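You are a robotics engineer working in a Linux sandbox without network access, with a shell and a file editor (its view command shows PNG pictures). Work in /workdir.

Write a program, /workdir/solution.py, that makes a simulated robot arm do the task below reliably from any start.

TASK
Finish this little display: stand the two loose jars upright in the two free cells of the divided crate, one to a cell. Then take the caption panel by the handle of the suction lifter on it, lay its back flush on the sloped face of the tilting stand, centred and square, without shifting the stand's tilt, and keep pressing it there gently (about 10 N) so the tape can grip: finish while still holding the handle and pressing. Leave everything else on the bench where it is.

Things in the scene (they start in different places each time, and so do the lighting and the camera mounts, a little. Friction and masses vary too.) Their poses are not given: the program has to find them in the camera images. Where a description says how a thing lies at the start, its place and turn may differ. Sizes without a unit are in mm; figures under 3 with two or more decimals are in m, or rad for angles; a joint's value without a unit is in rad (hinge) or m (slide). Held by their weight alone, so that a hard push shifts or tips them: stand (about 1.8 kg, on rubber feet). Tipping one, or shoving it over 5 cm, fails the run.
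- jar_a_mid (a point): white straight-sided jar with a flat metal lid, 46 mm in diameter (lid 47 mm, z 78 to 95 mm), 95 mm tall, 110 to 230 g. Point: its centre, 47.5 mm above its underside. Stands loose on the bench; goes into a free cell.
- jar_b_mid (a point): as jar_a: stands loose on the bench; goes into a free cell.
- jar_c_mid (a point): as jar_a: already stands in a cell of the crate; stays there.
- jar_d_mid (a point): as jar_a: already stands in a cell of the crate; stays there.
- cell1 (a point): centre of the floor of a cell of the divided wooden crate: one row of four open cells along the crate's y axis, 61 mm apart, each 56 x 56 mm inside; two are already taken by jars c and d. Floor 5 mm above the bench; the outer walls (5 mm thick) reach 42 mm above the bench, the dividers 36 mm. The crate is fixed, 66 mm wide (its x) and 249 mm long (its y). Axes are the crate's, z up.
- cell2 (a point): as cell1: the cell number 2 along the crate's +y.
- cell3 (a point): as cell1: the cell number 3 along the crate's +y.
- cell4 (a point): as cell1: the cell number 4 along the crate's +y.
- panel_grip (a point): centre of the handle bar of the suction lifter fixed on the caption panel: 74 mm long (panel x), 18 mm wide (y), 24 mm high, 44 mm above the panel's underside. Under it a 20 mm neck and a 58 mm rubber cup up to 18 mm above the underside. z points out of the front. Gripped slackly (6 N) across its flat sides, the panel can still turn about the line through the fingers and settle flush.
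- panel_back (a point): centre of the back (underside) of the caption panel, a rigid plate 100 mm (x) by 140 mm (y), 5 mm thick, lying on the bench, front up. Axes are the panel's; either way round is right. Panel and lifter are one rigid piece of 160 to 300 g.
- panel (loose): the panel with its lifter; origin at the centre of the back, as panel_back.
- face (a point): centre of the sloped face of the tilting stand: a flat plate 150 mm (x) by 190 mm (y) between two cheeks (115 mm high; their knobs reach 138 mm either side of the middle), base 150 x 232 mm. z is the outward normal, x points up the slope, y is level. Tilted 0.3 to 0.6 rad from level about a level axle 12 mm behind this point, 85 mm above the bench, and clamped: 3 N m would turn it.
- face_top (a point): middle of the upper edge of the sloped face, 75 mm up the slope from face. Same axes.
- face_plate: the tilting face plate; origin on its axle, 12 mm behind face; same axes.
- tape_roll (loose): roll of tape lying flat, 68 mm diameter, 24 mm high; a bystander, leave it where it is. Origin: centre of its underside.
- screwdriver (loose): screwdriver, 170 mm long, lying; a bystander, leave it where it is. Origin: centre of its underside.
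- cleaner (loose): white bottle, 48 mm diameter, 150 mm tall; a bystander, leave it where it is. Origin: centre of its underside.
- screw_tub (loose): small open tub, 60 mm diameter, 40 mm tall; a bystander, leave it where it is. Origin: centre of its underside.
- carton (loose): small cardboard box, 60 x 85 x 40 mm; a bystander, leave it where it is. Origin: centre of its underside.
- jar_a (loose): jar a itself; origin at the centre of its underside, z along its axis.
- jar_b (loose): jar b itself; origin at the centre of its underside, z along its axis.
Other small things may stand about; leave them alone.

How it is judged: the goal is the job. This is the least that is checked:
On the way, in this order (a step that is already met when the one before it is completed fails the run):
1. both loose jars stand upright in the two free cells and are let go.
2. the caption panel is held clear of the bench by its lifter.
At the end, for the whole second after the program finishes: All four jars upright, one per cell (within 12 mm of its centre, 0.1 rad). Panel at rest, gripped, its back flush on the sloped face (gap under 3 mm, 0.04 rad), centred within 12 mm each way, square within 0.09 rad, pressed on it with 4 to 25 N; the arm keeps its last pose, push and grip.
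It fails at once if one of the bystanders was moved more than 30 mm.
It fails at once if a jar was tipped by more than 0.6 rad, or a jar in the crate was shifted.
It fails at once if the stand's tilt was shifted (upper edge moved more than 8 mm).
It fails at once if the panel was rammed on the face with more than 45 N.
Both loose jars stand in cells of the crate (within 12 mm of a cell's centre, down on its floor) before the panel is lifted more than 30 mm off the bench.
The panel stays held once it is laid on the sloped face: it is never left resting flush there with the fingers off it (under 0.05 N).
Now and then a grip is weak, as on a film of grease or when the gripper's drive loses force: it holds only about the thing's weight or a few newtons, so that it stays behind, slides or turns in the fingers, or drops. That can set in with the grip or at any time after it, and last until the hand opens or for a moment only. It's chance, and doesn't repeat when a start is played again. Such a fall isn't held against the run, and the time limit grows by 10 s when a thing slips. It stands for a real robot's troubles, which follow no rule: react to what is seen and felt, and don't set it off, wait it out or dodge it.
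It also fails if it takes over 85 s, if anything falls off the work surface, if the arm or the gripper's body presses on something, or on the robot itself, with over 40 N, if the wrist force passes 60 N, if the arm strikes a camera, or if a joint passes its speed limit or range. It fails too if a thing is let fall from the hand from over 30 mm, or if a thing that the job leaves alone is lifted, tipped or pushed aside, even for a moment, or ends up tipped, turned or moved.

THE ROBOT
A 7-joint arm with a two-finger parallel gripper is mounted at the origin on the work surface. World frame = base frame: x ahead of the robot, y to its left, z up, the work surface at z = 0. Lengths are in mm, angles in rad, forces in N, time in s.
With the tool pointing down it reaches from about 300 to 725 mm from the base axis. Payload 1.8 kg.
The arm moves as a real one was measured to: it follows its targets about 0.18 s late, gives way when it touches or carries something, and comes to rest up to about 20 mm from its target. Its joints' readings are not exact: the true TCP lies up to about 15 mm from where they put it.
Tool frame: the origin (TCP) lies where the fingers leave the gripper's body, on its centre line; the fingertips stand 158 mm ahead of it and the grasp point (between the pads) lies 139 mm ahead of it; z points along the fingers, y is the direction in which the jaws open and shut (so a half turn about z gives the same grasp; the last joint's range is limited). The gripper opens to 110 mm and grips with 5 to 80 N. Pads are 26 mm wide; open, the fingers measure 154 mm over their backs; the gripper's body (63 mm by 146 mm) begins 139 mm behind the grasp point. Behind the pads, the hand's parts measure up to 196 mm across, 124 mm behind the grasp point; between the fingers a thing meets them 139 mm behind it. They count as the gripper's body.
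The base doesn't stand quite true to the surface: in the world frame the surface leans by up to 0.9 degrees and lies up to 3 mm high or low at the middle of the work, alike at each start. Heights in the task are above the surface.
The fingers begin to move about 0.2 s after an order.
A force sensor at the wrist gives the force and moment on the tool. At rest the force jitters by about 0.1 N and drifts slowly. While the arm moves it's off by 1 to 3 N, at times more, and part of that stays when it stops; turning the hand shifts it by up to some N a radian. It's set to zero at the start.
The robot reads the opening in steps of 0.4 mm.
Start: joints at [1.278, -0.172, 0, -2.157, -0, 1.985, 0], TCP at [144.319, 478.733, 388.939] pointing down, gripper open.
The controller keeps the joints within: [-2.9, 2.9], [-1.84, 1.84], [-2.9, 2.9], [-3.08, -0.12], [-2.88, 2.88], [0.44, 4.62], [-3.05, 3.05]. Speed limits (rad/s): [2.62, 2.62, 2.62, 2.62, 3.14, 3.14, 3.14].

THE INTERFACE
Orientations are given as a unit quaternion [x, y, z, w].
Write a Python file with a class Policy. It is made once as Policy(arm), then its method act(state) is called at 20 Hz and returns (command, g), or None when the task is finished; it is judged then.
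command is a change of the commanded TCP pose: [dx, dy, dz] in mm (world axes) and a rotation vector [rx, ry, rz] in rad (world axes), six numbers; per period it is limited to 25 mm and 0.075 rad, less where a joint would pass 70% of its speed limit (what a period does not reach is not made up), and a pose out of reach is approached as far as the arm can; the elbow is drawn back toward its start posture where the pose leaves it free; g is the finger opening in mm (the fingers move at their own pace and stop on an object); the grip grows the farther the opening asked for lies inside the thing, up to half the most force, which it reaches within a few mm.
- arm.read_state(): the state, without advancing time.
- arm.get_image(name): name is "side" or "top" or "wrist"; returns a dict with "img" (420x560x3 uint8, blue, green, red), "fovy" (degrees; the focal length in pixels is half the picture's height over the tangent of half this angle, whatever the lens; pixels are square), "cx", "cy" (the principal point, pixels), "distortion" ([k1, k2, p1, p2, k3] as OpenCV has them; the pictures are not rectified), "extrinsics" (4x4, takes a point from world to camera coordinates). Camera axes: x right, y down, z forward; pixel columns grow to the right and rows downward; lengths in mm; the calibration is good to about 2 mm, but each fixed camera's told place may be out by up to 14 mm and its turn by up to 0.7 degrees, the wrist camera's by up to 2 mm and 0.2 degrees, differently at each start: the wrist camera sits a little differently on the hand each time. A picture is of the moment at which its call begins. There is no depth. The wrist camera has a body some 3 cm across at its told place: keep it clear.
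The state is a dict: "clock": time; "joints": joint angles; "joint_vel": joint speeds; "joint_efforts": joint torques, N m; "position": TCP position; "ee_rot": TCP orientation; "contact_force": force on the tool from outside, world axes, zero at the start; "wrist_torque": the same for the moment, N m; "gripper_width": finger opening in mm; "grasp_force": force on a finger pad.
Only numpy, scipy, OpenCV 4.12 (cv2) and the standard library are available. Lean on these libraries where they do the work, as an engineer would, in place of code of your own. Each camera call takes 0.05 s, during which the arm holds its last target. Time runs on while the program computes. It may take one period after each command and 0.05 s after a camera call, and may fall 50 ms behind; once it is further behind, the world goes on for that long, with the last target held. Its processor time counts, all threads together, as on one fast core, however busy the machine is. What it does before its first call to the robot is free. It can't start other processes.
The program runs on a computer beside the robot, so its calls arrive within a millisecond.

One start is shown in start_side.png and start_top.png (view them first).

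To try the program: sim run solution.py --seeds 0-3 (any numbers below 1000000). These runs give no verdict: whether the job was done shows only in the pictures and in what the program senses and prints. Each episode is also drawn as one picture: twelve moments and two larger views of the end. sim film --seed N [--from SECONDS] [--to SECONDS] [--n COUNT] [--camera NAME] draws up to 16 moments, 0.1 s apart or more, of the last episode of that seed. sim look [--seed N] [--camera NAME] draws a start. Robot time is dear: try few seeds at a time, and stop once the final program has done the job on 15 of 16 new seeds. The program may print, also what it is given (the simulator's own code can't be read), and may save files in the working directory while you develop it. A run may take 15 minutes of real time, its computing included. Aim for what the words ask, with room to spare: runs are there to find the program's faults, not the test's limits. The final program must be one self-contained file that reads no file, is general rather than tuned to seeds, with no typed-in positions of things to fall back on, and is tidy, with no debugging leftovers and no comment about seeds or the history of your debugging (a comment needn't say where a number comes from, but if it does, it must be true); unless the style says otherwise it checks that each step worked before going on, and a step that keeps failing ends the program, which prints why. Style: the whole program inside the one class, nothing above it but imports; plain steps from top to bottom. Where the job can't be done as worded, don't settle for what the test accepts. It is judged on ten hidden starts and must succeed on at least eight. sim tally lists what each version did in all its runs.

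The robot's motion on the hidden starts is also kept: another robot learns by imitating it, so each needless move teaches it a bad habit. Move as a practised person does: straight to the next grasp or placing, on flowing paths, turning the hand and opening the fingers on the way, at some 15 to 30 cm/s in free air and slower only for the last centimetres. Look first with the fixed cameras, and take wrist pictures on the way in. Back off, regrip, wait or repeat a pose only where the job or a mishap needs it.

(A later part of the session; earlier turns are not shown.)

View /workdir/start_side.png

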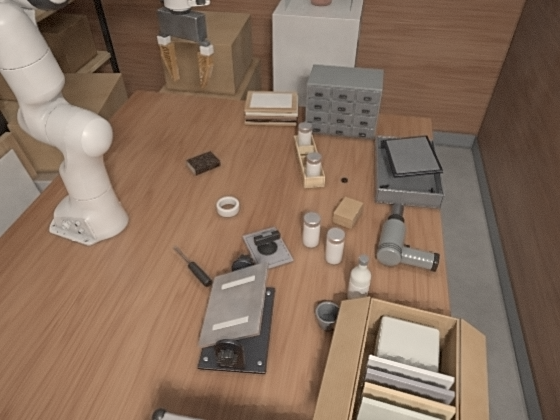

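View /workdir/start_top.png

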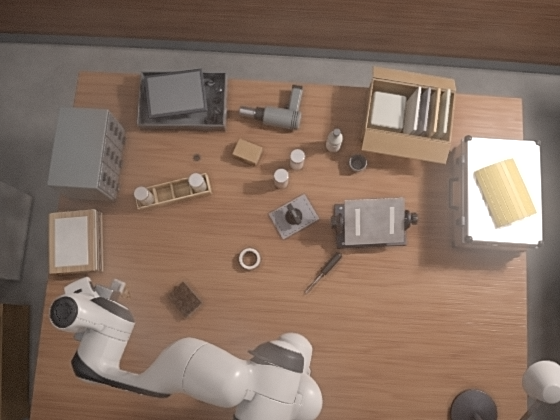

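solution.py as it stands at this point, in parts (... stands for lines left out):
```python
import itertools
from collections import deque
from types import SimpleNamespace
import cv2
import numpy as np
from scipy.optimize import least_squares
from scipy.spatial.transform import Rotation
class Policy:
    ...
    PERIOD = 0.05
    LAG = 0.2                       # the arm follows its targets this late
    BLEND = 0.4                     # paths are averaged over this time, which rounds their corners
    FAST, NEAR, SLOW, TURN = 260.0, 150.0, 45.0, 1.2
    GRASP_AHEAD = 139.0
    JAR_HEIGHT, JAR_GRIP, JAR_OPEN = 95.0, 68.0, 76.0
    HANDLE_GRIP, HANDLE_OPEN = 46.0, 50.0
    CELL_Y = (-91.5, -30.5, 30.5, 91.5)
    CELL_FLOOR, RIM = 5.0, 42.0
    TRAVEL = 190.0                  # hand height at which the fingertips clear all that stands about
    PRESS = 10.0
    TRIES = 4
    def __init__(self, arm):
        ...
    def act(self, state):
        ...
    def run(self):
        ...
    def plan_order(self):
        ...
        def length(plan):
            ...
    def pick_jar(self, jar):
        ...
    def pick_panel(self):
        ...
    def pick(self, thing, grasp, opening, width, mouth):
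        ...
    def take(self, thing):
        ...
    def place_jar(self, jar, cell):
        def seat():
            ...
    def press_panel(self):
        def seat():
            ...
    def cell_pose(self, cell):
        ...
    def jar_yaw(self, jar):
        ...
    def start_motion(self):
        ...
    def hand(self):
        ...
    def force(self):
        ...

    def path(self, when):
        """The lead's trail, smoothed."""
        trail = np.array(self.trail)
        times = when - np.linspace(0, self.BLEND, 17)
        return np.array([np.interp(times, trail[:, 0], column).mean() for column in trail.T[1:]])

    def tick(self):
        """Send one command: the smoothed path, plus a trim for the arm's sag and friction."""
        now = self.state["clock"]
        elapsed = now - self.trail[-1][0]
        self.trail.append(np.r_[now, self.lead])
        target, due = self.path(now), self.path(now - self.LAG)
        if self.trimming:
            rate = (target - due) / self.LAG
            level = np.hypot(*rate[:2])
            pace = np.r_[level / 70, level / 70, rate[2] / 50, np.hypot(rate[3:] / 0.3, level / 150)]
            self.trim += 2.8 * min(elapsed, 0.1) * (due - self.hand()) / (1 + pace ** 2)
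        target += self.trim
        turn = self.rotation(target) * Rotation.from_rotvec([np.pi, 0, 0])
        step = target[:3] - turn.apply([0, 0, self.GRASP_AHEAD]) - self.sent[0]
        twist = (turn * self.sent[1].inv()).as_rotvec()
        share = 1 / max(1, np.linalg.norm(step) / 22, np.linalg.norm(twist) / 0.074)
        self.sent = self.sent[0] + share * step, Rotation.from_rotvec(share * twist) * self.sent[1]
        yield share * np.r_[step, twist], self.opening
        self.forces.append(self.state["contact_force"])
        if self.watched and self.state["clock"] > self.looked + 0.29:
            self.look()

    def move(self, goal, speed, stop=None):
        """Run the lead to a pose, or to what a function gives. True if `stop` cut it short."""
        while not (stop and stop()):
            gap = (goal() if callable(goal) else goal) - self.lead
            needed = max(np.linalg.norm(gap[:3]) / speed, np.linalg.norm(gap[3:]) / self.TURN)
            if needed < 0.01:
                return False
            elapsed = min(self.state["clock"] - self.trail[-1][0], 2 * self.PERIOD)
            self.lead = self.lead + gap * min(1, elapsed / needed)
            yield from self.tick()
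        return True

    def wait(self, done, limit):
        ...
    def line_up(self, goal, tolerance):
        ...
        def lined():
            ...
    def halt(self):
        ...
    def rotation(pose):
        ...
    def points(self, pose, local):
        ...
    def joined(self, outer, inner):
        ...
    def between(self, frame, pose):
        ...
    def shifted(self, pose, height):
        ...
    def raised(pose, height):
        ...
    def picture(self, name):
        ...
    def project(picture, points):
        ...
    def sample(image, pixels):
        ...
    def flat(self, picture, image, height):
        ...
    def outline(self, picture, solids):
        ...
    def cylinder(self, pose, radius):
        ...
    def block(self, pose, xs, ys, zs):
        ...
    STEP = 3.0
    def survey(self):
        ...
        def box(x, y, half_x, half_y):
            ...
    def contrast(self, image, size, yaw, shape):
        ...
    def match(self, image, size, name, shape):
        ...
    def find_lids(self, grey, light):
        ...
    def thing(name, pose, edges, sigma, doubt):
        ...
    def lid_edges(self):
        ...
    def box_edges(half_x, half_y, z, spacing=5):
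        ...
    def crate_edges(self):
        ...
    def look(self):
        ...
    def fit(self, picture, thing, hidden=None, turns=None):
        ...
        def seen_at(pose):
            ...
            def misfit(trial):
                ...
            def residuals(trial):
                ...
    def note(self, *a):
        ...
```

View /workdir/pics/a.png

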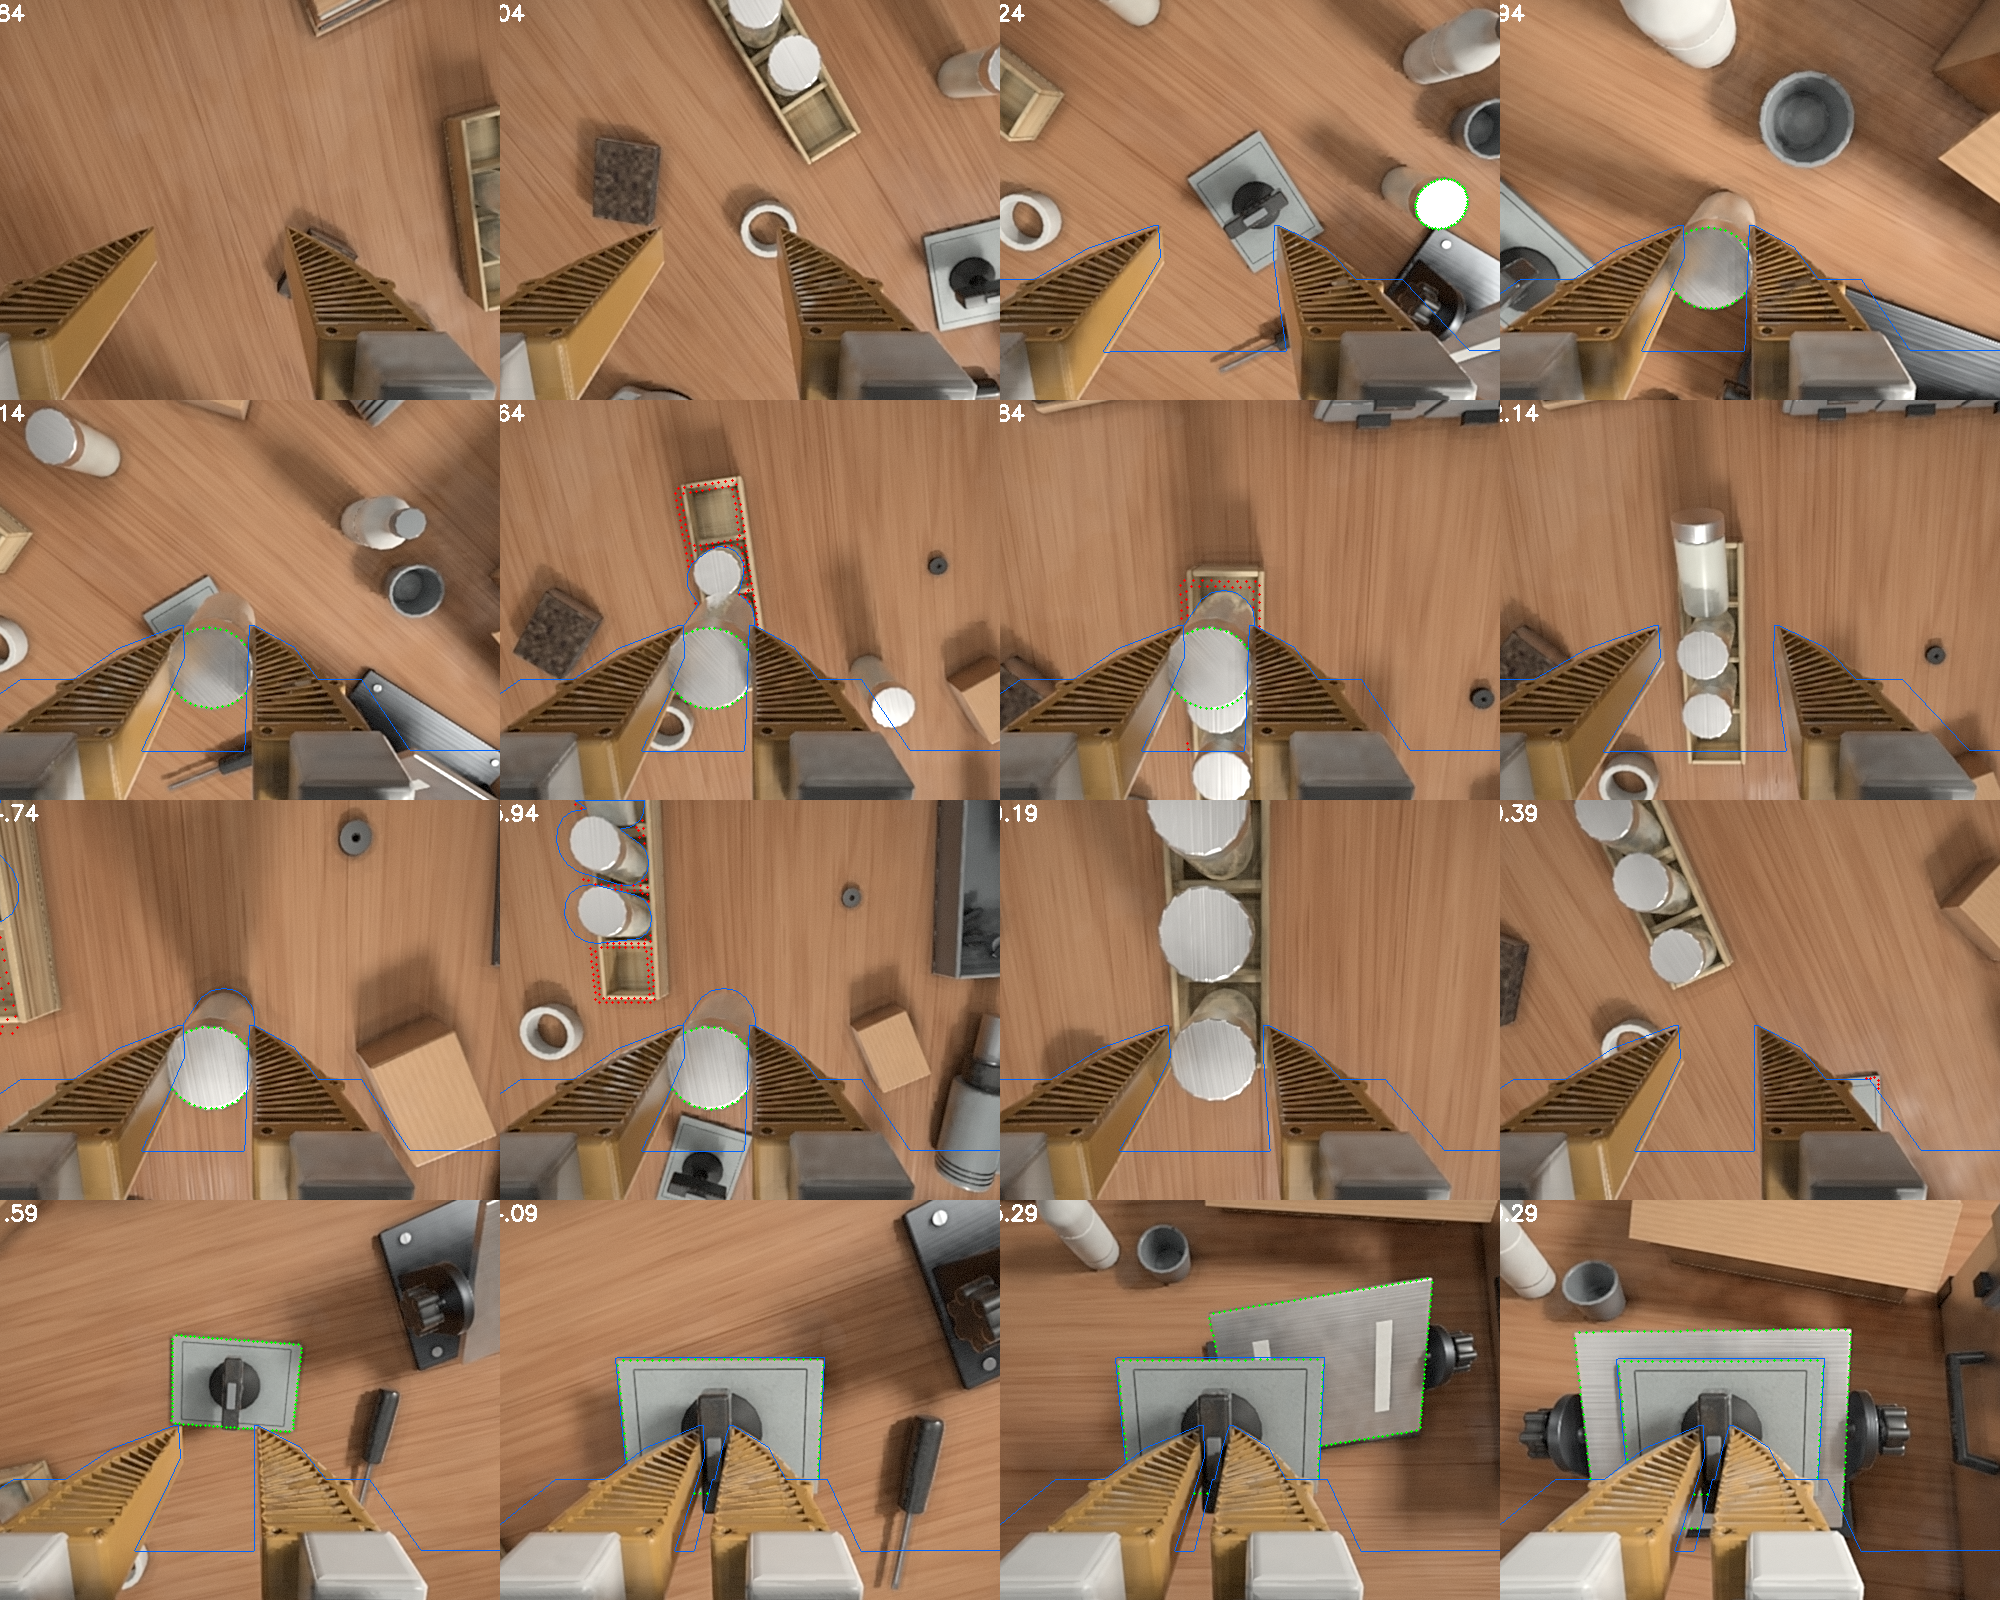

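```bash
cd /workdir; cat > ident.py <<'E'
import pickle,numpy as np
from scipy.spatial.transform import Rotation as Rot
np.set_printoptions(precision=1,suppress=True,linewidth=220)
def fkj(q):
    a=[0,0,0,82.5,-82.5,0,88];d=[333,0,316,0,384,0,107+83.5];al=[0,-1,1,1,-1,1,1];T=np.eye(4);O=[];Z=[]
    for i in range(7):
        c,s=np.cos(q[i]),np.sin(q[i]);A=al[i]*np.pi/2;ca,sa=np.cos(A),np.sin(A)
        T=T@np.array([[c,-s,0,a[i]],[s*ca,c*ca,-sa,-sa*d[i]],[s*sa,c*sa,ca,ca*d[i]],[0,0,0,1]]);O.append(T[:3,3]);Z.append(T[:3,2])
    O=np.array(O);Z=np.array(Z)
    return T,np.vstack([np.cross(Z,T[:3,3]-O).T,Z.T])
def ik(q,p,R,fix=2):
    q=q.copy();idx=[i for i in range(7) if i!=fix]
    for _ in range(5):
        T,J=fkj(q);e=np.r_[p-T[:3,3],(R*(Rot.from_matrix(T[:3,:3])*OFF).inv()).as_rotvec()]
        q[idx]+=np.linalg.solve(J[:,idx],e)
    return q
log,_=pickle.load(open('data/fly.pkl','rb'))
st=log[0][0];T,J=fkj(st['joints']);OFF=Rot.from_matrix(T[:3,:3]).inv()*Rot.from_quat(st['ee_rot'])
if __name__=='__main__':
  print(T[:3,3]-st['position'],OFF.as_rotvec())
  for st,p,Q in log[:290:3]:
    R=Rot.from_quat(Q);qc=ik(st['joints'],p-R.apply([0,0,139])+[0,0,4.5],R)
    print('%.2f'%st['clock'],'q3 %.3f'%st['joints'][2],(1000*(qc-st['joints'])).round().astype(int),(1000*st['joint_vel']).round().astype(int),st['joint_efforts'])
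E
python3 ident.py
```

```text
[ 0. -0. -0.] [ 0. -0. -0.]
0.00 q3 -0.000 [ -2  -3   0   8   0 -11   0] [-2 -1 -2 -1  1  3  0] [  0.2 -28.4   0.1  26.    0.8   2.9  -0. ]
0.15 q3 -0.000 [-24 -11   0  -3   0  -7  -1] [ 3  1 -3  0  3  0  0] [ -0.4 -28.4  -0.5  25.8   0.7   2.8   0. ]
0.30 q3 -0.005 [-63 -24   0 -24  -1   0  -2] [-38  -1 -65  -9   0   0   0] [ -2.2 -28.7  -2.1  25.1   0.5   2.8   0.2]
0.45 q3 -0.020 [-99 -37   0 -42  -5  11  -4] [-152    0 -145  -51    0   -1   -3] [ -2.4 -29.7  -2.3  25.    0.2   3.1   0.1]
0.60 q3 -0.048 [-124  -43    0  -50   -9   23   -6] [-246  -21 -214  -91  -43   20    0] [ -1.9 -30.4  -1.6  25.2   0.    3.4  -0.1]
0.75 q3 -0.083 [-142  -33    0  -41   -9   29   -9] [-316  -37 -256 -114  -66   76    0] [ -1.5 -29.9  -1.   25.2   0.1   3.4  -0.1]
0.90 q3 -0.124 [-152   -9    0  -18   -6   29  -12] [-365   -3 -281  -75  -63   95   -2] [ -1.2 -29.2  -0.5  25.2   0.1   3.4  -0.2]
1.05 q3 -0.167 [-156   29    0   18    1   27  -16] [-394    9 -295  -38  -45  101    1] [ -0.9 -27.4   0.1  25.3   0.1   3.4  -0.4]
1.20 q3 -0.211 [-151   76    0   64   10   18  -17] [-415   94 -288    1    1  161  -30] [ -0.6 -26.4   0.5  26.2   0.1   3.3  -0.4]
1.35 q3 -0.253 [-139  117    0  117   25    1  -16] [-409  250 -262  156   -1  115  -23] [ -0.3 -27.1   0.9  27.4   0.7   3.4  -0.4]
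1.50 q3 -0.289 [-124  141    0  150   48  -13  -17] [-396  393 -210  345   19   52   -1] [ -0.2 -28.9   0.8  27.1   1.6   3.4  -0.4]
1.65 q3 -0.317 [-107  147    0  165   59  -25  -16] [-387  473 -148  458  159   -2  -27] [ -0.1 -31.3   0.4  26.9   1.6   3.4  -0.4]
1.85 q3 -0.337 [-73 119   0 147  54 -36  -9] [-272  403  -49  388  145   -3   -1] [  0.4 -35.2  -0.1  26.9   1.6   3.1  -0.3]
2.00 q3 -0.340 [-65 107   0 143  49 -47  -6] [-296  386    2  408  152    3    0] [ -0.6 -37.   -1.7  27.    1.5   2.7  -0.2]
2.15 q3 -0.340 [-40  76   0 112  37 -53  -4] [-261  338    1  364  106    1    0] [  0.5 -39.2  -0.9  26.7   1.5   2.2  -0.2]
2.30 q3 -0.340 [-10  35   0  68  26 -54  -4] [-171  222   28  236   38    2    0] [  1.5 -41.2   0.4  26.7   1.5   2.   -0.1]
2.45 q3 -0.328 [  2  12   0  45  21 -53  -1] [-114   69  114   80   -1   -2    0] [  0.9 -42.1  -0.3  27.    1.5   1.9   0.1]
2.60 q3 -0.310 [ -1   7   0  39  16 -52   2] [-85   0 121  20   0  -9   0] [ -0.3 -41.9  -1.3  27.    1.2   2.    0.2]
2.75 q3 -0.293 [ -3   6   0  36  11 -51   5] [-95   0 110  12   1  -3   2] [ -0.5 -42.1  -1.3  26.9   1.    1.9   0.2]
2.90 q3 -0.277 [ -2   5   0  35   6 -51   8] [-101    0  102    5   -1    0   -1] [ -0.3 -42.3  -1.   27.    0.8   1.9   0.2]
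3.05 q3 -0.262 [ -1   5   0  33   3 -48  11] [-94   0  96   6   0   0   1] [ -0.1 -42.5  -0.7  27.    0.6   2.    0.3]
3.25 q3 -0.246 [  0  14   0  14   2 -21  12] [-62  -1  67   1   0   0  -1] [ -0.2 -42.   -0.6  26.5   0.4   2.    0.3]
3.40 q3 -0.234 [  1  28   0 -10   4  21  10] [-85  50  91   0   1  -1  -1] [ -0.3 -40.   -0.5  24.2   0.4   2.6   0.3]
3.55 q3 -0.220 [  2  29   0 -25   5  51   9] [-86 123  92 -73   0 123   2] [ -0.2 -40.5  -0.5  23.8   0.5   3.5   0.3]
3.75 q3 -0.205 [  2   4   0 -11   1  22  12] [-53 130  62 -68   0 166   2] [ -0.2 -44.2  -0.6  25.3   0.5   3.5   0.3]
3.90 q3 -0.195 [  2 -11   0  -4  -3   5  14] [-64  58  70 -12   1  51  -1] [ -0.3 -45.5  -0.7  25.5   0.4   3.5   0.3]
4.05 q3 -0.185 [  2 -14   0  -4  -6   2  17] [-56   2  63  -1  -1  21   1] [ -0.2 -44.8  -0.5  25.1   0.2   3.3   0.3]
4.20 q3 -0.175 [  2 -15   0  -4 -10   1  19] [-60  -1  63  -2   0   7   1] [ -0.2 -44.9  -0.4  25.1   0.    3.4   0.4]
4.35 q3 -0.166 [  3 -15   0  -4 -11   1  21] [-55   0  60   1 -17   3   2] [ -0.2 -45.1  -0.2  25.2   0.    3.4   0.4]
4.50 q3 -0.158 [  3 -15   0  -4 -12   0  23] [-51  -1  58  -1 -17   3   6] [ -0.2 -45.2  -0.1  25.2   0.1   3.4   0.4]
4.70 q3 -0.147 [ 15 -23   0 -11 -13  -1   1] [-34  -1  38   1 -13   1   0] [  0.  -45.3   0.1  25.2   0.    3.4   0.4]
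4.85 q3 -0.138 [ 45 -43   0 -25 -14  -5 -58] [-23  -2 102   0 -68   0   1] [  1.9 -46.4   1.9  25.3   0.1   3.3  -0.3]
5.00 q3 -0.113 [  74  -64    0  -41  -13  -13 -125] [  -1  -41  236    0  -75    1 -296] [  2.7 -47.2   2.2  24.8   0.1   2.9  -0.6]
5.15 q3 -0.070 [  94  -76    0  -47  -16  -25 -164] [  55 -118  295  -58  -72   -2 -532] [  3.4 -47.    2.5  24.6   0.1   2.6  -0.6]
5.30 q3 -0.027 [ 105  -72    0  -34  -17  -42 -186] [ 162 -159  283  -85  -66    2 -662] [  3.  -45.9   2.7  24.7   0.1   2.   -0.5]
5.45 q3 0.016 [ 105  -56    0  -11  -18  -59 -195] [ 207 -142  287  -33  -56  -87 -730] [  2.1 -44.8   2.3  24.9   0.1   1.9  -0.5]
5.60 q3 0.058 [  96  -37    0   13  -19  -65 -189] [ 219 -108  263   -1  -48 -106 -744] [  1.4 -43.8   2.   25.4   0.1   1.9  -0.5]
5.80 q3 0.105 [  61  -12    0   39  -22  -66 -132] [ 202  -59  191   26  -27  -89 -532] [ -1.4 -42.7  -0.4  26.7   0.    2.   -0.2]
5.95 q3 0.127 [  51    1    0   54  -22  -68 -120] [ 129    2  114   90  -30  -96 -540] [  0.9 -42.8   1.9  27.2   0.1   2.   -0.5]
6.10 q3 0.141 [ 31   4   0  49 -22 -59 -68] [ 133    1   75  101  -18  -94 -394] [  0.9 -41.9   2.   27.    0.1   2.   -0.4]
6.25 q3 0.147 [  7   5   0  36 -22 -48 -26] [ 104    0    0   56   -5  -45 -147] [ -0.5 -41.2   0.8  26.7   0.1   2.   -0.4]
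6.40 q3 0.147 [  0   5   0  32 -21 -45 -13] [ -1   0  -1   2  -1  -3 -59] [  0.4 -41.4   0.9  27.    0.1   2.   -0.4]
6.55 q3 0.145 [  2   5   0  32 -21 -45  -7] [  0  -2 -21  -1   2  -3 -31] [  1.3 -41.5   1.2  27.    0.2   2.1  -0.4]
6.70 q3 0.141 [  5   4   0  32 -20 -45  -5] [ 30  -1 -44  -1   0  -1 -12] [  1.7 -41.5   1.4  27.1   0.3   2.   -0.5]
6.85 q3 0.134 [  5   4   0  32 -18 -44  -5] [ 47   1 -44   0   0  -1  -2] [  1.5 -41.6   1.3  27.1   0.4   2.   -0.4]
7.05 q3 0.125 [  4   7   0  25 -17 -34  -6] [ 38  -1 -35   1   1   0   1] [  1.3 -41.6   1.1  27.1   0.4   2.   -0.4]
7.20 q3 0.121 [  3  22   0  -2 -18   8  -5] [ 34  11 -39   0  -1   0  -2] [  1.4 -40.    1.   25.5   0.5   2.3  -0.4]
7.35 q3 0.115 [  3  34   0 -30 -20  58  -3] [ 39 101 -41 -30  -1   6   0] [  1.4 -38.7   1.   23.6   0.4   3.4  -0.5]
7.55 q3 0.106 [  3  20   0 -24 -20  50  -3] [  35  180  -37 -147    0  280   -3] [  1.4 -42.4   1.2  25.3   0.3   3.5  -0.5]
7.70 q3 0.102 [  3  -3   0 -10 -19  20  -4] [ 28 132 -33 -68  -1 168  -4] [  1.5 -44.5   1.3  25.7   0.3   3.6  -0.4]
7.85 q3 0.097 [  3 -15   0  -6 -17   7  -4] [ 30  30 -31   1  -2  23  -4] [  1.5 -44.9   1.3  25.6   0.4   3.6  -0.5]
8.00 q3 0.093 [  3 -16   0  -6 -16   5  -5] [ 28  -3 -27   1  -1   3  -3] [  1.5 -44.3   1.2  25.2   0.4   3.5  -0.4]
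8.15 q3 0.089 [  3 -16   0  -6 -15   5  -5] [ 27  -2 -28   0   2   1  -1] [  1.4 -44.3   1.1  25.2   0.5   3.5  -0.5]
8.30 q3 0.084 [  3 -16   0  -6 -13   5  -6] [ 25   1 -27   0  -1   0  -3] [  1.4 -44.3   1.1  25.2   0.5   3.5  -0.5]
8.45 q3 0.081 [  1 -19   0 -10 -12   6  -8] [ 23  -1 -25   0  -1   0  -4] [  1.4 -44.4   1.1  25.3   0.6   3.4  -0.4]
8.65 q3 0.076 [-20 -55   0 -61  -8  22 -30] [ 10  -1 -21  -1  -3   2 -19] [  0.8 -44.7   0.4  24.7   0.6   3.4  -0.4]
8.80 q3 0.068 [ -55 -116    0 -143    0   44  -65] [   1  -78 -114 -151    0   70 -135] [ -1.3 -46.   -0.8  23.4   0.9   3.3  -0.5]
8.95 q3 0.044 [ -83 -162    0 -196    8   52  -94] [-100 -283 -162 -443    0  137 -278] [ -2.6 -45.9  -1.4  23.7   1.2   3.3  -0.5]
9.10 q3 0.019 [ -92 -175    0 -203   12   50 -105] [-224 -440 -178 -606   18  138 -404] [ -1.4 -43.4  -0.8  23.9   1.4   3.4  -0.5]
9.25 q3 -0.009 [ -80 -155    0 -173   10   43  -93] [-246 -487 -198 -614   11  109 -432] [  0.2 -39.7   0.4  23.8   1.4   3.4  -0.4]
9.45 q3 -0.043 [ -36  -95    0 -100    7   31  -51] [-134 -339 -114 -396    0   63 -241] [  1.4 -35.3   1.4  23.8   1.4   3.5  -0.4]
9.60 q3 -0.056 [ -9 -55   0 -53   6  23 -24] [ -81 -213  -62 -259    1   49 -140] [  0.8 -33.7   1.   24.    1.3   3.5  -0.4]
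9.75 q3 -0.060 [  3 -34   0 -27   6  17 -12] [-13 -74   2 -91   0  27 -18] [  0.7 -33.1   1.   23.9   1.3   3.5  -0.4]
9.90 q3 -0.060 [  3 -30   0 -21   6  15 -12] [-1  2  2 -4  1 12  1] [  0.3 -33.4   1.   23.6   1.3   3.5  -0.4]
10.05 q3 -0.060 [  3 -30   0 -21   6  14 -12] [ 1  2 -1  1  0  3  0] [  0.2 -33.4   1.1  23.5   1.3   3.5  -0.4]
10.20 q3 -0.060 [  3 -30   0 -21   6  14 -12] [-2 -1  0 -1  0  2 -1] [  0.1 -33.3   1.2  23.5   1.3   3.5  -0.4]
10.35 q3 -0.059 [  1 -26   0 -16   6  13 -14] [-1 -1  5  2 -2  2 -2] [ -0.1 -33.3   1.2  23.5   1.3   3.5  -0.4]
10.60 q3 -0.058 [ -2 -22   0 -12   6  12 -15] [-2  2  0  0  0  5 -1] [ -0.5 -33.1   1.   23.9   1.3   3.5  -0.4]
10.75 q3 -0.058 [  0 -22   0 -12   6  11 -14] [-14   1   4   0   0   3  -8] [ -0.3 -33.1   1.2  23.9   1.3   3.5  -0.4]
10.90 q3 -0.057 [  1 -22   0 -12   6  11 -14] [-15   0  13  -1   1   2  -2] [ -0.3 -33.    1.2  24.    1.3   3.5  -0.4]
11.05 q3 -0.055 [ -1 -19   0  -8   7  10 -15] [-13  -2  15   2   0   0   0] [ -0.3 -33.1   1.2  24.    1.3   3.5  -0.4]
11.30 q3 -0.052 [ -2 -15   0  -3   7   9 -17] [-11   0   1   0  -1   6  -8] [ -0.5 -32.8   1.   24.4   1.3   3.5  -0.4]
11.45 q3 -0.052 [  0 -15   0  -3   7   8 -15] [-18  -1   5   1   0   4 -12] [ -0.2 -32.8   1.2  24.4   1.3   3.5  -0.5]
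11.60 q3 -0.051 [  1 -15   0  -3   7   8 -14] [-15  -1  12   0   1   1  -1] [ -0.3 -32.8   1.3  24.5   1.4   3.5  -0.4]
11.75 q3 -0.049 [  3 -13   0  -1   7   7 -11] [-10  -1  12   1   1  -3   0] [ -0.3 -32.8   1.2  24.4   1.4   3.5  -0.4]
12.00 q3 -0.046 [  5 -11   0   2   8   6  -9] [-1  1 14 -3  0  5  0] [ -0.1 -32.6   1.4  24.7   1.4   3.5  -0.4]
12.15 q3 -0.043 [  2 -11   0   2   7   6  -9] [ 1 -1 17 -1  2  2  0] [ -0.5 -32.6   1.   24.7   1.4   3.5  -0.3]
12.30 q3 -0.041 [  0 -11   0   2   7   6  -9] [-5 -1  8  0 -1  1  3] [ -0.5 -32.6   1.   24.7   1.4   3.5  -0.3]
12.45 q3 -0.040 [ 3 -9  0  4  7  5 -7] [-12  -1   7   0  -1   0  -2] [ -0.3 -32.6   1.2  24.7   1.4   3.5  -0.3]
12.70 q3 -0.038 [ 5 -6  0  7  7  5 -4] [ 0  0 14  0  6  3 -1] [ -0.1 -32.5   1.4  24.9   1.4   3.5  -0.2]
12.85 q3 -0.035 [ 2 -6  0  7  7  4 -5] [ 0  1 17  0  5 -1 -1] [ -0.4 -32.4   1.   24.9   1.4   3.5  -0.2]
13.00 q3 -0.034 [ 1 -6  0  7  7  4 -5] [0 1 2 0 1 2 1] [ -0.4 -32.4   1.1  25.    1.4   3.5  -0.2]
13.15 q3 -0.033 [ 1 -9  0  9  7  0 -5] [-7  1  4  1  1  0  0] [ -0.4 -32.4   1.2  25.    1.4   3.4  -0.2]
13.40 q3 -0.032 [  2 -11   0  10   6  -4  -5] [-4 -1  3  0 -2  0  1] [ -0.3 -33.    1.2  25.5   1.4   3.4  -0.2]
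13.55 q3 -0.032 [  1 -11   0  10   7  -4  -5] [-6  1  6  6  0  1 -2] [ -0.3 -33.    1.1  25.4   1.4   3.3  -0.2]
13.70 q3 -0.031 [  1 -11   0   9   7  -4  -5] [-5  0  5  2  1  0 -1] [ -0.3 -33.    1.2  25.4   1.4   3.3  -0.2]
13.85 q3 -0.030 [ -1 -20   0  -7   6   2  -6] [-6  0  6  1  0  1 -1] [ -0.3 -33.    1.2  25.4   1.4   3.3  -0.2]
14.10 q3 -0.029 [ -2 -30   0 -22   6   9  -8] [-11  -1   1   1   0  -1   0] [ -0.5 -33.1   0.9  23.5   1.3   3.2  -0.3]
14.25 q3 -0.029 [  0 -30   0 -21   6   9  -8] [-14   0   0 -10   2   1  -2] [ -0.2 -33.4   1.2  23.5   1.3   3.3  -0.3]
14.40 q3 -0.029 [  1 -30   0 -19   6   9  -8] [-2  0  0 -1  1  0 -1] [ -0.3 -33.4   1.2  23.6   1.3   3.3  -0.3]
14.55 q3 -0.029 [  0 -30   0 -20   6   9  -5] [-1  1  5  0 -1  1  2] [ -0.3 -33.4   1.1  23.5   1.3   3.3  -0.3]
14.75 q3 -0.028 [-17 -39   0 -29   6   8  41] [-11  -1   1  -1   6   0   1] [ -0.8 -33.4   0.6  23.4   1.4   3.3  -0. ]
14.90 q3 -0.028 [-45 -56   0 -44   2   8 125] [-104  -13    0  -26   12    1  215] [ -1.6 -34.1  -0.7  23.3   1.3   3.3   0.6]
15.05 q3 -0.029 [-71 -71   0 -55   1   6 190] [-186  -70  -35  -75   -1    2  580] [ -1.7 -34.2  -1.6  23.4   1.2   3.3   0.6]
15.20 q3 -0.041 [-90 -77   0 -57  -2   2 238] [-230 -121 -111 -114    1    0  817] [ -1.6 -33.5  -1.3  23.4   0.9   3.2   0.6]
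15.35 q3 -0.060 [-102  -72    0  -50   -6   -3  271] [-295 -144 -136 -121    0   -1  979] [ -1.2 -32.5  -0.9  23.4   0.6   3.1   0.5]
15.50 q3 -0.081 [-108  -61    0  -37  -11   -9  295] [-337 -131 -139  -99    1   -1 1021] [ -0.9 -31.5  -0.6  23.5   0.3   2.9   0.5]
```

```bash
cd /workdir; cat > arm.py <<'E'
"""Offline stand-in of the arm, for tuning the tracking loop."""
import numpy as np
from scipy.spatial.transform import Rotation as Rot
A=[0,0,0,.0825,-.0825,0,.088];D=[.333,0,.316,0,.384,0,.107];AL=[0,-1,1,1,-1,1,1]
MS=[4.97,.647,3.229,3.588,1.226,1.667,1.9]
CM=np.array([[0,0,-.05],[0,-.03,0],[.028,.039,-.067],[-.053,.104,.027],[-.012,.041,-.038],[.06,-.014,-.01],[0,0,.03]])
def kin(q):
    T=np.eye(4);O=[];Z=[];C=[]
    for i in range(7):
        c,s=np.cos(q[i]),np.sin(q[i]);a=AL[i]*np.pi/2;ca,sa=np.cos(a),np.sin(a)
        T=T@np.array([[c,-s,0,A[i]],[s*ca,c*ca,-sa,-sa*D[i]],[s*sa,c*sa,ca,ca*D[i]],[0,0,0,1]]);O.append(T[:3,3]);Z.append(T[:3,2]);C.append(T[:3,:3]@CM[i]+T[:3,3])
    return T,np.array(O),np.array(Z),np.array(C)
def jac(p,O,Z):return np.vstack([np.cross(Z,p-O).T,Z.T])
Q0=np.array([1.278,-.172,0,-2.157,0,1.985,0])
P0=dict(kq=[40,30,50,25,35,25,10],dq=[4,6,5,5,3,2,1],kx=[750,15],dx=[37,2],f=[.6,1.2,.7,1.2,.7,.7,.45],b=[0,.8,0,-.5,0,0,0],delay=[.06],null=[.4],arm=[.2],load=[1.],v=[.5])
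class Sim:
    def __init__(s,p,mass=0):
        s.p={k:np.array(v,float) for k,v in p.items()};s.q=Q0.copy();s.v=np.zeros(7);s.qd=Q0.copy();s.h=[s.qd.copy()]*6;s.t=0;s.mass=mass;s.fr=np.zeros(7)
        for _ in range(16):s.step(None)
        s.t=0
    def tcp(s,q):
        T,O,Z,C=kin(q);p=T[:3,3]+.0835*T[:3,2];return p,T[:3,:3],jac(p,O,Z)
    def step(s,cmd):
        p=s.p
        if cmd is not None:
            x,R,J=s.tcp(s.qd);xg=x+cmd[:3]/1000;Rg=Rot.from_rotvec(cmd[3:]).as_matrix()@R
            Ji=np.linalg.pinv(J);s.qd=s.qd+Ji@np.r_[cmd[:3]/1000,cmd[3:]]+(np.eye(7)-Ji@J)@(Q0-s.qd)*p['null']*.05
            x,R,J=s.tcp(s.qd);s.qd=s.qd+Ji@np.r_[xg-x,Rot.from_matrix(Rg@R.T).as_rotvec()]
        s.h=s.h[1:]+[s.qd.copy()]
        T,O,Z,C=kin(s.q);J=jac(T[:3,3],O,Z);M=np.diag(p['arm']*[1,1,1,1,.4,.4,.4])
        for i in range(7):
            Jc=np.cross(Z[:i+1],C[i]-O[:i+1]).T;M[:i+1,:i+1]+=MS[i]*Jc.T@Jc+.015*Z[:i+1]@Z[:i+1].T
        K=np.diag(p['kq'])+J.T@(np.repeat(p['kx'],3)[:,None]*J);Dm=np.diag(p['dq'])+J.T@(np.repeat(p['dx'],3)[:,None]*J)
        ext=p['b']-9.81*s.mass*jac(T[:3,3]+.22*T[:3,2],O,Z)[2];h=.0125;H=np.array(s.h)
        for k in range(4):
            u=np.clip(4+(k+1)/4-p['delay'][0]/.05,0,4.999);qd=H[int(u)]*(1-u%1)+H[int(u)+1]*(u%1)
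            B=M+h*Dm+h*h*K*.5;rhs=M@s.v+h*(K@(qd-s.q)+ext)
            v=s.v
            for _ in range(3):
                v=np.linalg.solve(B+np.diag(h*p['f']/(np.abs(v)+.004*p['v'])),rhs)
            s.v=v;s.q=s.q+h*v
        s.t+=.05
    def state(s):
        x,R,_=s.tcp(s.q);return dict(clock=s.t,joints=s.q.copy(),joint_vel=s.v.copy(),position=x*1000,ee_rot=Rot.from_matrix(R).as_quat(),contact_force=np.zeros(3),gripper_width=50,grasp_force=0)
E
cat > fit.py <<'E'
import os;os.environ['OMP_NUM_THREADS']=os.environ['OPENBLAS_NUM_THREADS']='1'
import pickle,numpy as np
from arm import *
from multiprocessing import Pool
np.set_printoptions(precision=2,suppress=True,linewidth=200)
log,_=pickle.load(open('data/fly.pkl','rb'))
R=Rot.from_quat(log[0][0]['ee_rot']);x=log[0][0]['position'];cm=[]
for st,p,Q in log:
    Q=Rot.from_quat(Q);y=p-Q.apply([0,0,139]);r=(Q*R.inv()).as_rotvec();r*=min(1,.075/(np.linalg.norm(r)+1e-9));cm.append(np.r_[y-x,r]);x,R=y,Q
keys=list(P0);x0=np.concatenate([P0[k] for k in keys]).astype(float);sc=np.concatenate([np.ones(7) if k=='b' else P0[k] for k in keys])
def un(z):
    x=np.where(np.concatenate([[k=='b']*len(P0[k]) for k in keys]),x0+z,x0*np.exp(z));o={};i=0
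    for k in keys:o[k]=x[i:i+len(P0[k])];i+=len(P0[k])
    return o
def res(z):
    S=Sim(un(z));r=[]
    for (st,_,_),c in zip(log,cm):
        while S.t<st['clock']-.03:S.step(None)
        m=S.state();Ra,Rb=Rot.from_quat(m['ee_rot']),Rot.from_quat(st['ee_rot'])
        r.append(np.r_[m['position']+Ra.apply([0,0,139])-st['position']-Rb.apply([0,0,139]),200*(Ra*Rb.inv()).as_rotvec(),20*(m['joints']-st['joints'])[[0,2]]]);S.step(c)
    return np.r_[np.ravel(r),z*8]
if __name__=='__main__':
  z=np.zeros(len(x0))
  with Pool(4) as P:
    for it in range(8):
        r=res(z);print(np.sqrt((r[:-len(z)].reshape(-1,8)**2).mean(0)),flush=True)
        J=(np.array(P.map(res,[z+.03*e for e in np.eye(len(z))]))-r).T/.03
        c=[z-np.linalg.solve(J.T@J+l*np.eye(len(z)),J.T@r) for l in (1,100,1000,1e4)]
        z=c[np.argmin([(a**2).sum() for a in P.map(res,c)])]
  print(un(z));pickle.dump(un(z),open('data/armp.pkl','wb'))
E
time python3 fit.py
```

```text
[5.32 7.56 6.6  2.82 2.13 2.77 8.77 8.67]
[3.76 3.97 2.86 2.29 1.27 1.87 8.03 7.86]
[2.   2.03 2.62 2.52 1.49 1.85 6.93 6.77]
[1.81 2.05 4.07 2.46 1.33 1.98 5.96 5.84]
[1.79 2.15 3.97 2.23 1.21 1.83 5.89 5.77]
[1.85 2.25 3.94 2.28 1.15 1.82 5.85 5.75]
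[1.87 2.23 3.85 2.28 1.19 1.78 5.84 5.74]
[1.87 2.23 3.88 2.29 1.22 1.78 5.81 5.71]
{'kq': array([14.76, 29.07, 12.83, 15.1 ,  1.46, 32.02,  5.52]), 'dq': array([1.2 , 7.78, 1.15, 2.42, 1.19, 1.27, 0.28]), 'kx': array([472.26,  34.46]), 'dx': array([52.51,  4.78]), 'f': array([0.23, 1.  , 0.31, 0.83, 0.15, 1.4 , 0.65]), 'b': array([-2.22,  2.96,  1.92, -1.99,  0.09, -0.03, -0.23]), 'delay': array([0.07]), 'null': array([0.01]), 'arm': array([0.32]), 'load': array([1.]), 'v': array([0.11])}

real	0m39.605s
user	2m18.131s
sys	0m0.170s
```

```bash
cd /workdir; sed -i "s/@(Q0-s.qd)\*p/@((Q0-s.qd)*[0,0,1,0,0,0,0])*p/; s/null=\[.4\]/null=[1.]/" arm.py; time python3 fit.py
```

```text
[5.35 6.54 6.87 1.65 2.25 1.97 0.88 0.83]
[1.39 1.65 4.33 1.05 1.16 0.9  0.54 0.52]
[1.01 0.95 0.68 0.56 0.5  0.6  0.19 0.18]
[0.66 0.78 0.56 0.38 0.4  0.42 0.18 0.17]
[0.61 0.7  0.54 0.32 0.38 0.38 0.17 0.17]
[0.62 0.7  0.54 0.32 0.39 0.38 0.18 0.17]
[0.62 0.71 0.54 0.33 0.39 0.39 0.18 0.17]
[0.62 0.71 0.54 0.33 0.39 0.39 0.18 0.17]
{'kq': array([39.6 , 21.96, 58.51, 22.64, 33.78, 22.1 ,  9.28]), 'dq': array([5.58, 5.29, 6.09, 4.89, 2.67, 1.92, 0.99]), 'kx': array([325.97,  13.03]), 'dx': array([35.01,  1.98]), 'f': array([0.76, 0.89, 0.72, 0.9 , 0.75, 0.81, 0.44]), 'b': array([-0.07,  1.88,  0.04, -0.97, -0.09, -0.03, -0.05]), 'delay': array([0.05]), 'null': array([0.71]), 'arm': array([0.19]), 'load': array([1.]), 'v': array([0.1])}

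real	0m39.110s
user	2m16.375s
sys	0m0.147s
```

```bash
cd /workdir; python3 - <<'E'
s=open('solution.py').read()
a=s.index('    def tick(self):');b=s.index('    def move(self')
s=s[:a]+'''    def jacobian(self):
        """Joint speeds to the speed of the flange and of the grasp point (m/s and rad/s)."""
        frame, origins, axes = np.eye(4), [], []
        for angle, (along, up, twist) in zip(self.state["joints"], self.LINKS):
            link = np.eye(4)
            link[:3, :3] = Rotation.from_euler("XZ", [twist * np.pi / 2, angle]).as_matrix()
            link[:3, 3] = [along, 0, 0] + up * link[:3, 2]
            frame = frame @ link
            origins.append(frame[:3, 3])
            axes.append(frame[:3, 2])
        return [np.hstack([np.cross(axes, point - np.array(origins)), axes]).T
                for point in (origins[-1], self.hand()[:3] / 1000)]

    def drag(self, speed, error):
        """How far to lead the target so that the joints' friction and damping do not bend the path."""
        flange, grasp = self.jacobian()
        stiffness = np.diag(self.JOINT_STIFFNESS) + flange.T * self.TOOL_STIFFNESS @ flange
        damping = np.diag(self.JOINT_DAMPING) + flange.T * self.TOOL_DAMPING @ flange
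        to_joints = np.linalg.pinv(grasp) / self.MILLI
        rates = to_joints @ speed
        torque = self.G[0] * self.JOINT_FRICTION * np.tanh((rates + self.G[1] * to_joints @ error) / self.G[2]) + damping @ rates
        return self.MILLI * (grasp @ np.linalg.solve(stiffness, torque)) - self.G[3] * speed

    def twist(self, start, end):
        return np.r_[end[:3] - start[:3], (self.rotation(end) * self.rotation(start).inv()).as_rotvec()]

    def tick(self):
        """Send one command: the smoothed path, led for drag and trimmed for the arm's sag."""
        now = self.state["clock"]
        elapsed = min(now - self.trail[-1][0], 2 * self.PERIOD)
        self.trail.append(np.r_[now, self.lead])
        target = self.path(now)
        speed = self.twist(self.path(now - self.G[7]), target) / self.G[7]
        error = self.twist(self.hand(), self.path(now - self.LAG)) * self.trimming
        pace = np.hypot(*speed[:2]) / self.G[5] + np.linalg.norm(speed[3:]) / 0.5
        self.trim += self.G[4] * elapsed * error / (1 + pace ** 2 + np.array([0, 0, speed[2] / 50, 0, 0, 0]) ** 2)
        ahead = self.trim + self.drag(speed, error) + self.G[6] * error
        turn = Rotation.from_rotvec(ahead[3:]) * self.rotation(target) * Rotation.from_rotvec([np.pi, 0, 0])
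        step = target[:3] + ahead[:3] - turn.apply([0, 0, self.GRASP_AHEAD]) - self.sent[0]
        twist = (turn * self.sent[1].inv()).as_rotvec()
        share = 1 / max(1, np.linalg.norm(step) / 24, np.linalg.norm(twist) / 0.074)
        self.sent = self.sent[0] + share * step, Rotation.from_rotvec(share * twist) * self.sent[1]
        yield share * np.r_[step, twist], self.opening
        self.forces.append(self.state["contact_force"])
        if self.watched and self.state["clock"] > self.looked + 0.29:
            self.look()

'''+s[b:]
s=s.replace('''    TRIES = 4
''','''    TRIES = 4

    # the arm's links (modified Denavit-Hartenberg: m, m, quarter turns) and its measured give, in SI units
    LINKS = ((0, .333, 0), (0, 0, -1), (0, .316, 1), (.0825, 0, 1), (-.0825, .384, -1), (0, 0, 1), (.088, .107, 1))
    JOINT_STIFFNESS = np.array([40, 23, 56, 23, 34, 23, 9.5])
    JOINT_DAMPING = np.array([5.5, 5.3, 6, 4.9, 2.7, 1.9, 1])
    JOINT_FRICTION = np.array([.75, .9, .72, .9, .75, .8, .44])
    TOOL_STIFFNESS = np.repeat([330, 13], 3)
    TOOL_DAMPING = np.repeat([35, 2], 3)
    MILLI = np.repeat([1000, 1], 3)
    G = [.9, 2, .02, .12, 1.2, 100, .1, .05]
''')
open('solution.py','w').write(s)
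E
cat > tune.py <<'E'
import os;os.environ['OMP_NUM_THREADS']=os.environ['OPENBLAS_NUM_THREADS']='1'
import pickle,numpy as np,sys
from arm import *
from solution import Policy
from multiprocessing import Pool
np.set_printoptions(precision=3,suppress=True,linewidth=200)
PP=pickle.load(open('data/armp.pkl','rb'))
def trial(a,verbose=False):
    G,seed=a;rng=np.random.default_rng(seed);p=dict(PP)
    p['f']=p['f']*rng.uniform(.75,1.25,7);p['b']=p['b']*rng.uniform(.7,1.3)
    S=Sim(p)
    class T(Policy):
        def look(s):
            s.looked=S.t;S.step(None);s.state=S.state()
        def run(s):
            s.start_motion();sd=rng.choice([-1,1])
            j=np.array([rng.uniform(520,690),rng.uniform(-150,150),68,rng.uniform(-.5,.5)+.7*sd,0,0])
            c=np.array([rng.uniform(420,550),sd*rng.uniform(150,430),73,sd*1.57+rng.uniform(-.4,.4),0,0])
            s.watched=[1];s.goal=None
            yield from s.move(s.raised(j,190),s.FAST);s.goal=j
            yield from s.move(s.shifted(j,20),s.NEAR);s.watched=[]
            yield from s.move(j,80)
            for _ in range(16):yield from s.tick()
            s.watched=[1];S.mass=.2;s.goal=None
            yield from s.move(s.raised(j,228),s.FAST)
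            yield from s.move(s.raised(c,228),s.FAST);s.goal=c
            yield from s.move(s.shifted(c,47),120);s.watched=[]
            yield from s.move(s.shifted(c,8),80)
            yield from s.move(c,45)
            for _ in range(12):yield from s.tick()
    P=T(type('A',(),dict(read_state=lambda s:S.state()))());P.G=G[:8];P.LAG=G[8];E=[];H=[]
    while (c:=P.act(S.state())) is not None:
        h=P.hand();H.append(np.r_[S.t,h[:3]])
        if P.goal is not None and h[2]<P.goal[2]+95:
            b=P.shifted(h,-40)[:2]-P.goal[:2];w=1 if h[2]<P.goal[2]+50 else .5
            E.append(np.r_[w*b,w*100*(h-P.goal)[3:],.5*min(0,h[2]-P.goal[2])])
        if verbose:print('%.2f'%S.t,h[:3].round(),((h-P.path(S.t-P.LAG))*[1,1,1,1e3,1e3,1e3]).round(1))
        S.step(c[0])
    E=np.array(E);H=np.array(H);t=np.arange(0,S.t-.1,.1);X=np.array([np.interp(t,H[:,0],H[:,k]) for k in (1,2,3)])
    return np.sqrt((E**2).sum(1).mean()),np.hypot(E[:,0],E[:,1]).max(),np.sqrt((np.diff(X,3)**2).sum(0).mean())
if __name__=='__main__':
  with Pool(4) as pool:
    def ev(G):
        r=np.array(pool.map(trial,[(G,s) for s in range(8)]));return r.mean(0)@[1,.4,.25],r.mean(0),r.max(0)
    print('open',ev([0,0,.02,.12,0,100,0,.05,.2]))
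    G=np.array(Policy.G+[.2]);best=ev(G);print(G,best,flush=True)
    for st in (1.6,1.3,1.15):
      for i in range(9):
        for f in (st,1/st):
            g=G.copy();g[i]*=f if i not in(0,8) else f**.4;r=ev(g)
            if r[0]<best[0]:G,best=g,r;print(G,best,flush=True);break
E
time python3 tune.py
```

```text
open (np.float64(10.529493825868299), array([6.647, 7.752, 3.127]), array([8.616, 9.91 , 3.238]))
[  0.9    2.     0.02   0.12   1.2  100.     0.1    0.05   0.2 ] (np.float64(3.683546008756229), array([1.541, 3.361, 3.194]), array([1.742, 4.026, 3.471]))
[  1.086   2.      0.02    0.12    1.2   100.      0.1     0.05    0.2  ] (np.float64(3.6249627983582706), array([1.524, 3.262, 3.184]), array([1.689, 4.046, 3.446]))
[  1.086   3.2     0.02    0.12    1.2   100.      0.1     0.05    0.2  ] (np.float64(3.609458821119859), array([1.514, 3.25 , 3.181]), array([1.628, 3.96 , 3.435]))
[  1.086   3.2     0.032   0.12    1.2   100.      0.1     0.05    0.2  ] (np.float64(3.602121673472346), array([1.514, 3.228, 3.187]), array([1.626, 3.894, 3.464]))
[ 1.086  3.2    0.032  0.12   1.2   62.5    0.1    0.05   0.2  ] (np.float64(3.498174543905021), array([1.487, 3.042, 3.179]), array([1.631, 3.508, 3.456]))
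[ 1.086  3.2    0.032  0.12   1.2   62.5    0.16   0.05   0.2  ] (np.float64(3.4585881513343275), array([1.472, 2.962, 3.206]), array([1.625, 3.401, 3.49 ]))
[ 1.086  3.2    0.032  0.12   1.2   62.5    0.16   0.031  0.2  ] (np.float64(3.4410927321388876), array([1.468, 2.921, 3.219]), array([1.617, 3.344, 3.505]))
[ 1.086  3.2    0.032  0.12   1.2   62.5    0.16   0.031  0.241] (np.float64(3.201492656337812), array([1.373, 2.538, 3.252]), array([1.609, 2.997, 3.51 ]))
[ 0.978  3.2    0.032  0.12   1.2   62.5    0.16   0.031  0.241] (np.float64(3.127606246810121), array([1.342, 2.431, 3.255]), array([1.616, 2.805, 3.506]))
[ 0.978  2.462  0.032  0.12   1.2   62.5    0.16   0.031  0.241] (np.float64(3.1254114147836596), array([1.338, 2.436, 3.254]), array([1.636, 2.629, 3.5  ]))
[ 0.978  2.462  0.025  0.12   1.2   62.5    0.16   0.031  0.241] (np.float64(3.096637348576147), array([1.303, 2.461, 3.236]), array([1.594, 2.872, 3.5  ]))
[ 0.978  2.462  0.025  0.12   1.2   48.077  0.16   0.031  0.241] (np.float64(3.0873025811909036), array([1.296, 2.456, 3.236]), array([1.573, 2.806, 3.499]))
[ 0.978  2.462  0.025  0.12   1.2   48.077  0.208  0.031  0.241] (np.float64(3.0630240462193274), array([1.278, 2.433, 3.25 ]), array([1.555, 2.743, 3.517]))
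[ 0.978  2.462  0.025  0.12   1.2   48.077  0.208  0.041  0.241] (np.float64(3.053185338669161), array([1.277, 2.418, 3.236]), array([1.551, 2.712, 3.506]))
[ 0.978  2.462  0.021  0.12   1.2   48.077  0.208  0.041  0.241] (np.float64(3.0453658249263964), array([1.266, 2.432, 3.228]), array([1.538, 2.835, 3.5  ]))
[ 0.978  2.462  0.021  0.12   1.2   41.806  0.208  0.041  0.241] (np.float64(3.0421885651043317), array([1.263, 2.43 , 3.228]), array([1.534, 2.804, 3.499]))
[ 0.978  2.462  0.021  0.12   1.2   41.806  0.239  0.041  0.241] (np.float64(3.0280086549719663), array([1.253, 2.414, 3.237]), array([1.52 , 2.775, 3.511]))
[ 0.978  2.462  0.021  0.12   1.2   41.806  0.239  0.047  0.241] (np.float64(3.023957231012347), array([1.254, 2.406, 3.231]), array([1.522, 2.755, 3.505]))
[ 0.978  2.462  0.021  0.12   1.2   41.806  0.239  0.047  0.255] (np.float64(2.9883443294549994), array([1.226, 2.382, 3.237]), array([1.51 , 2.891, 3.502]))

real	0m23.353s
user	1m27.478s
sys	0m0.161s
```

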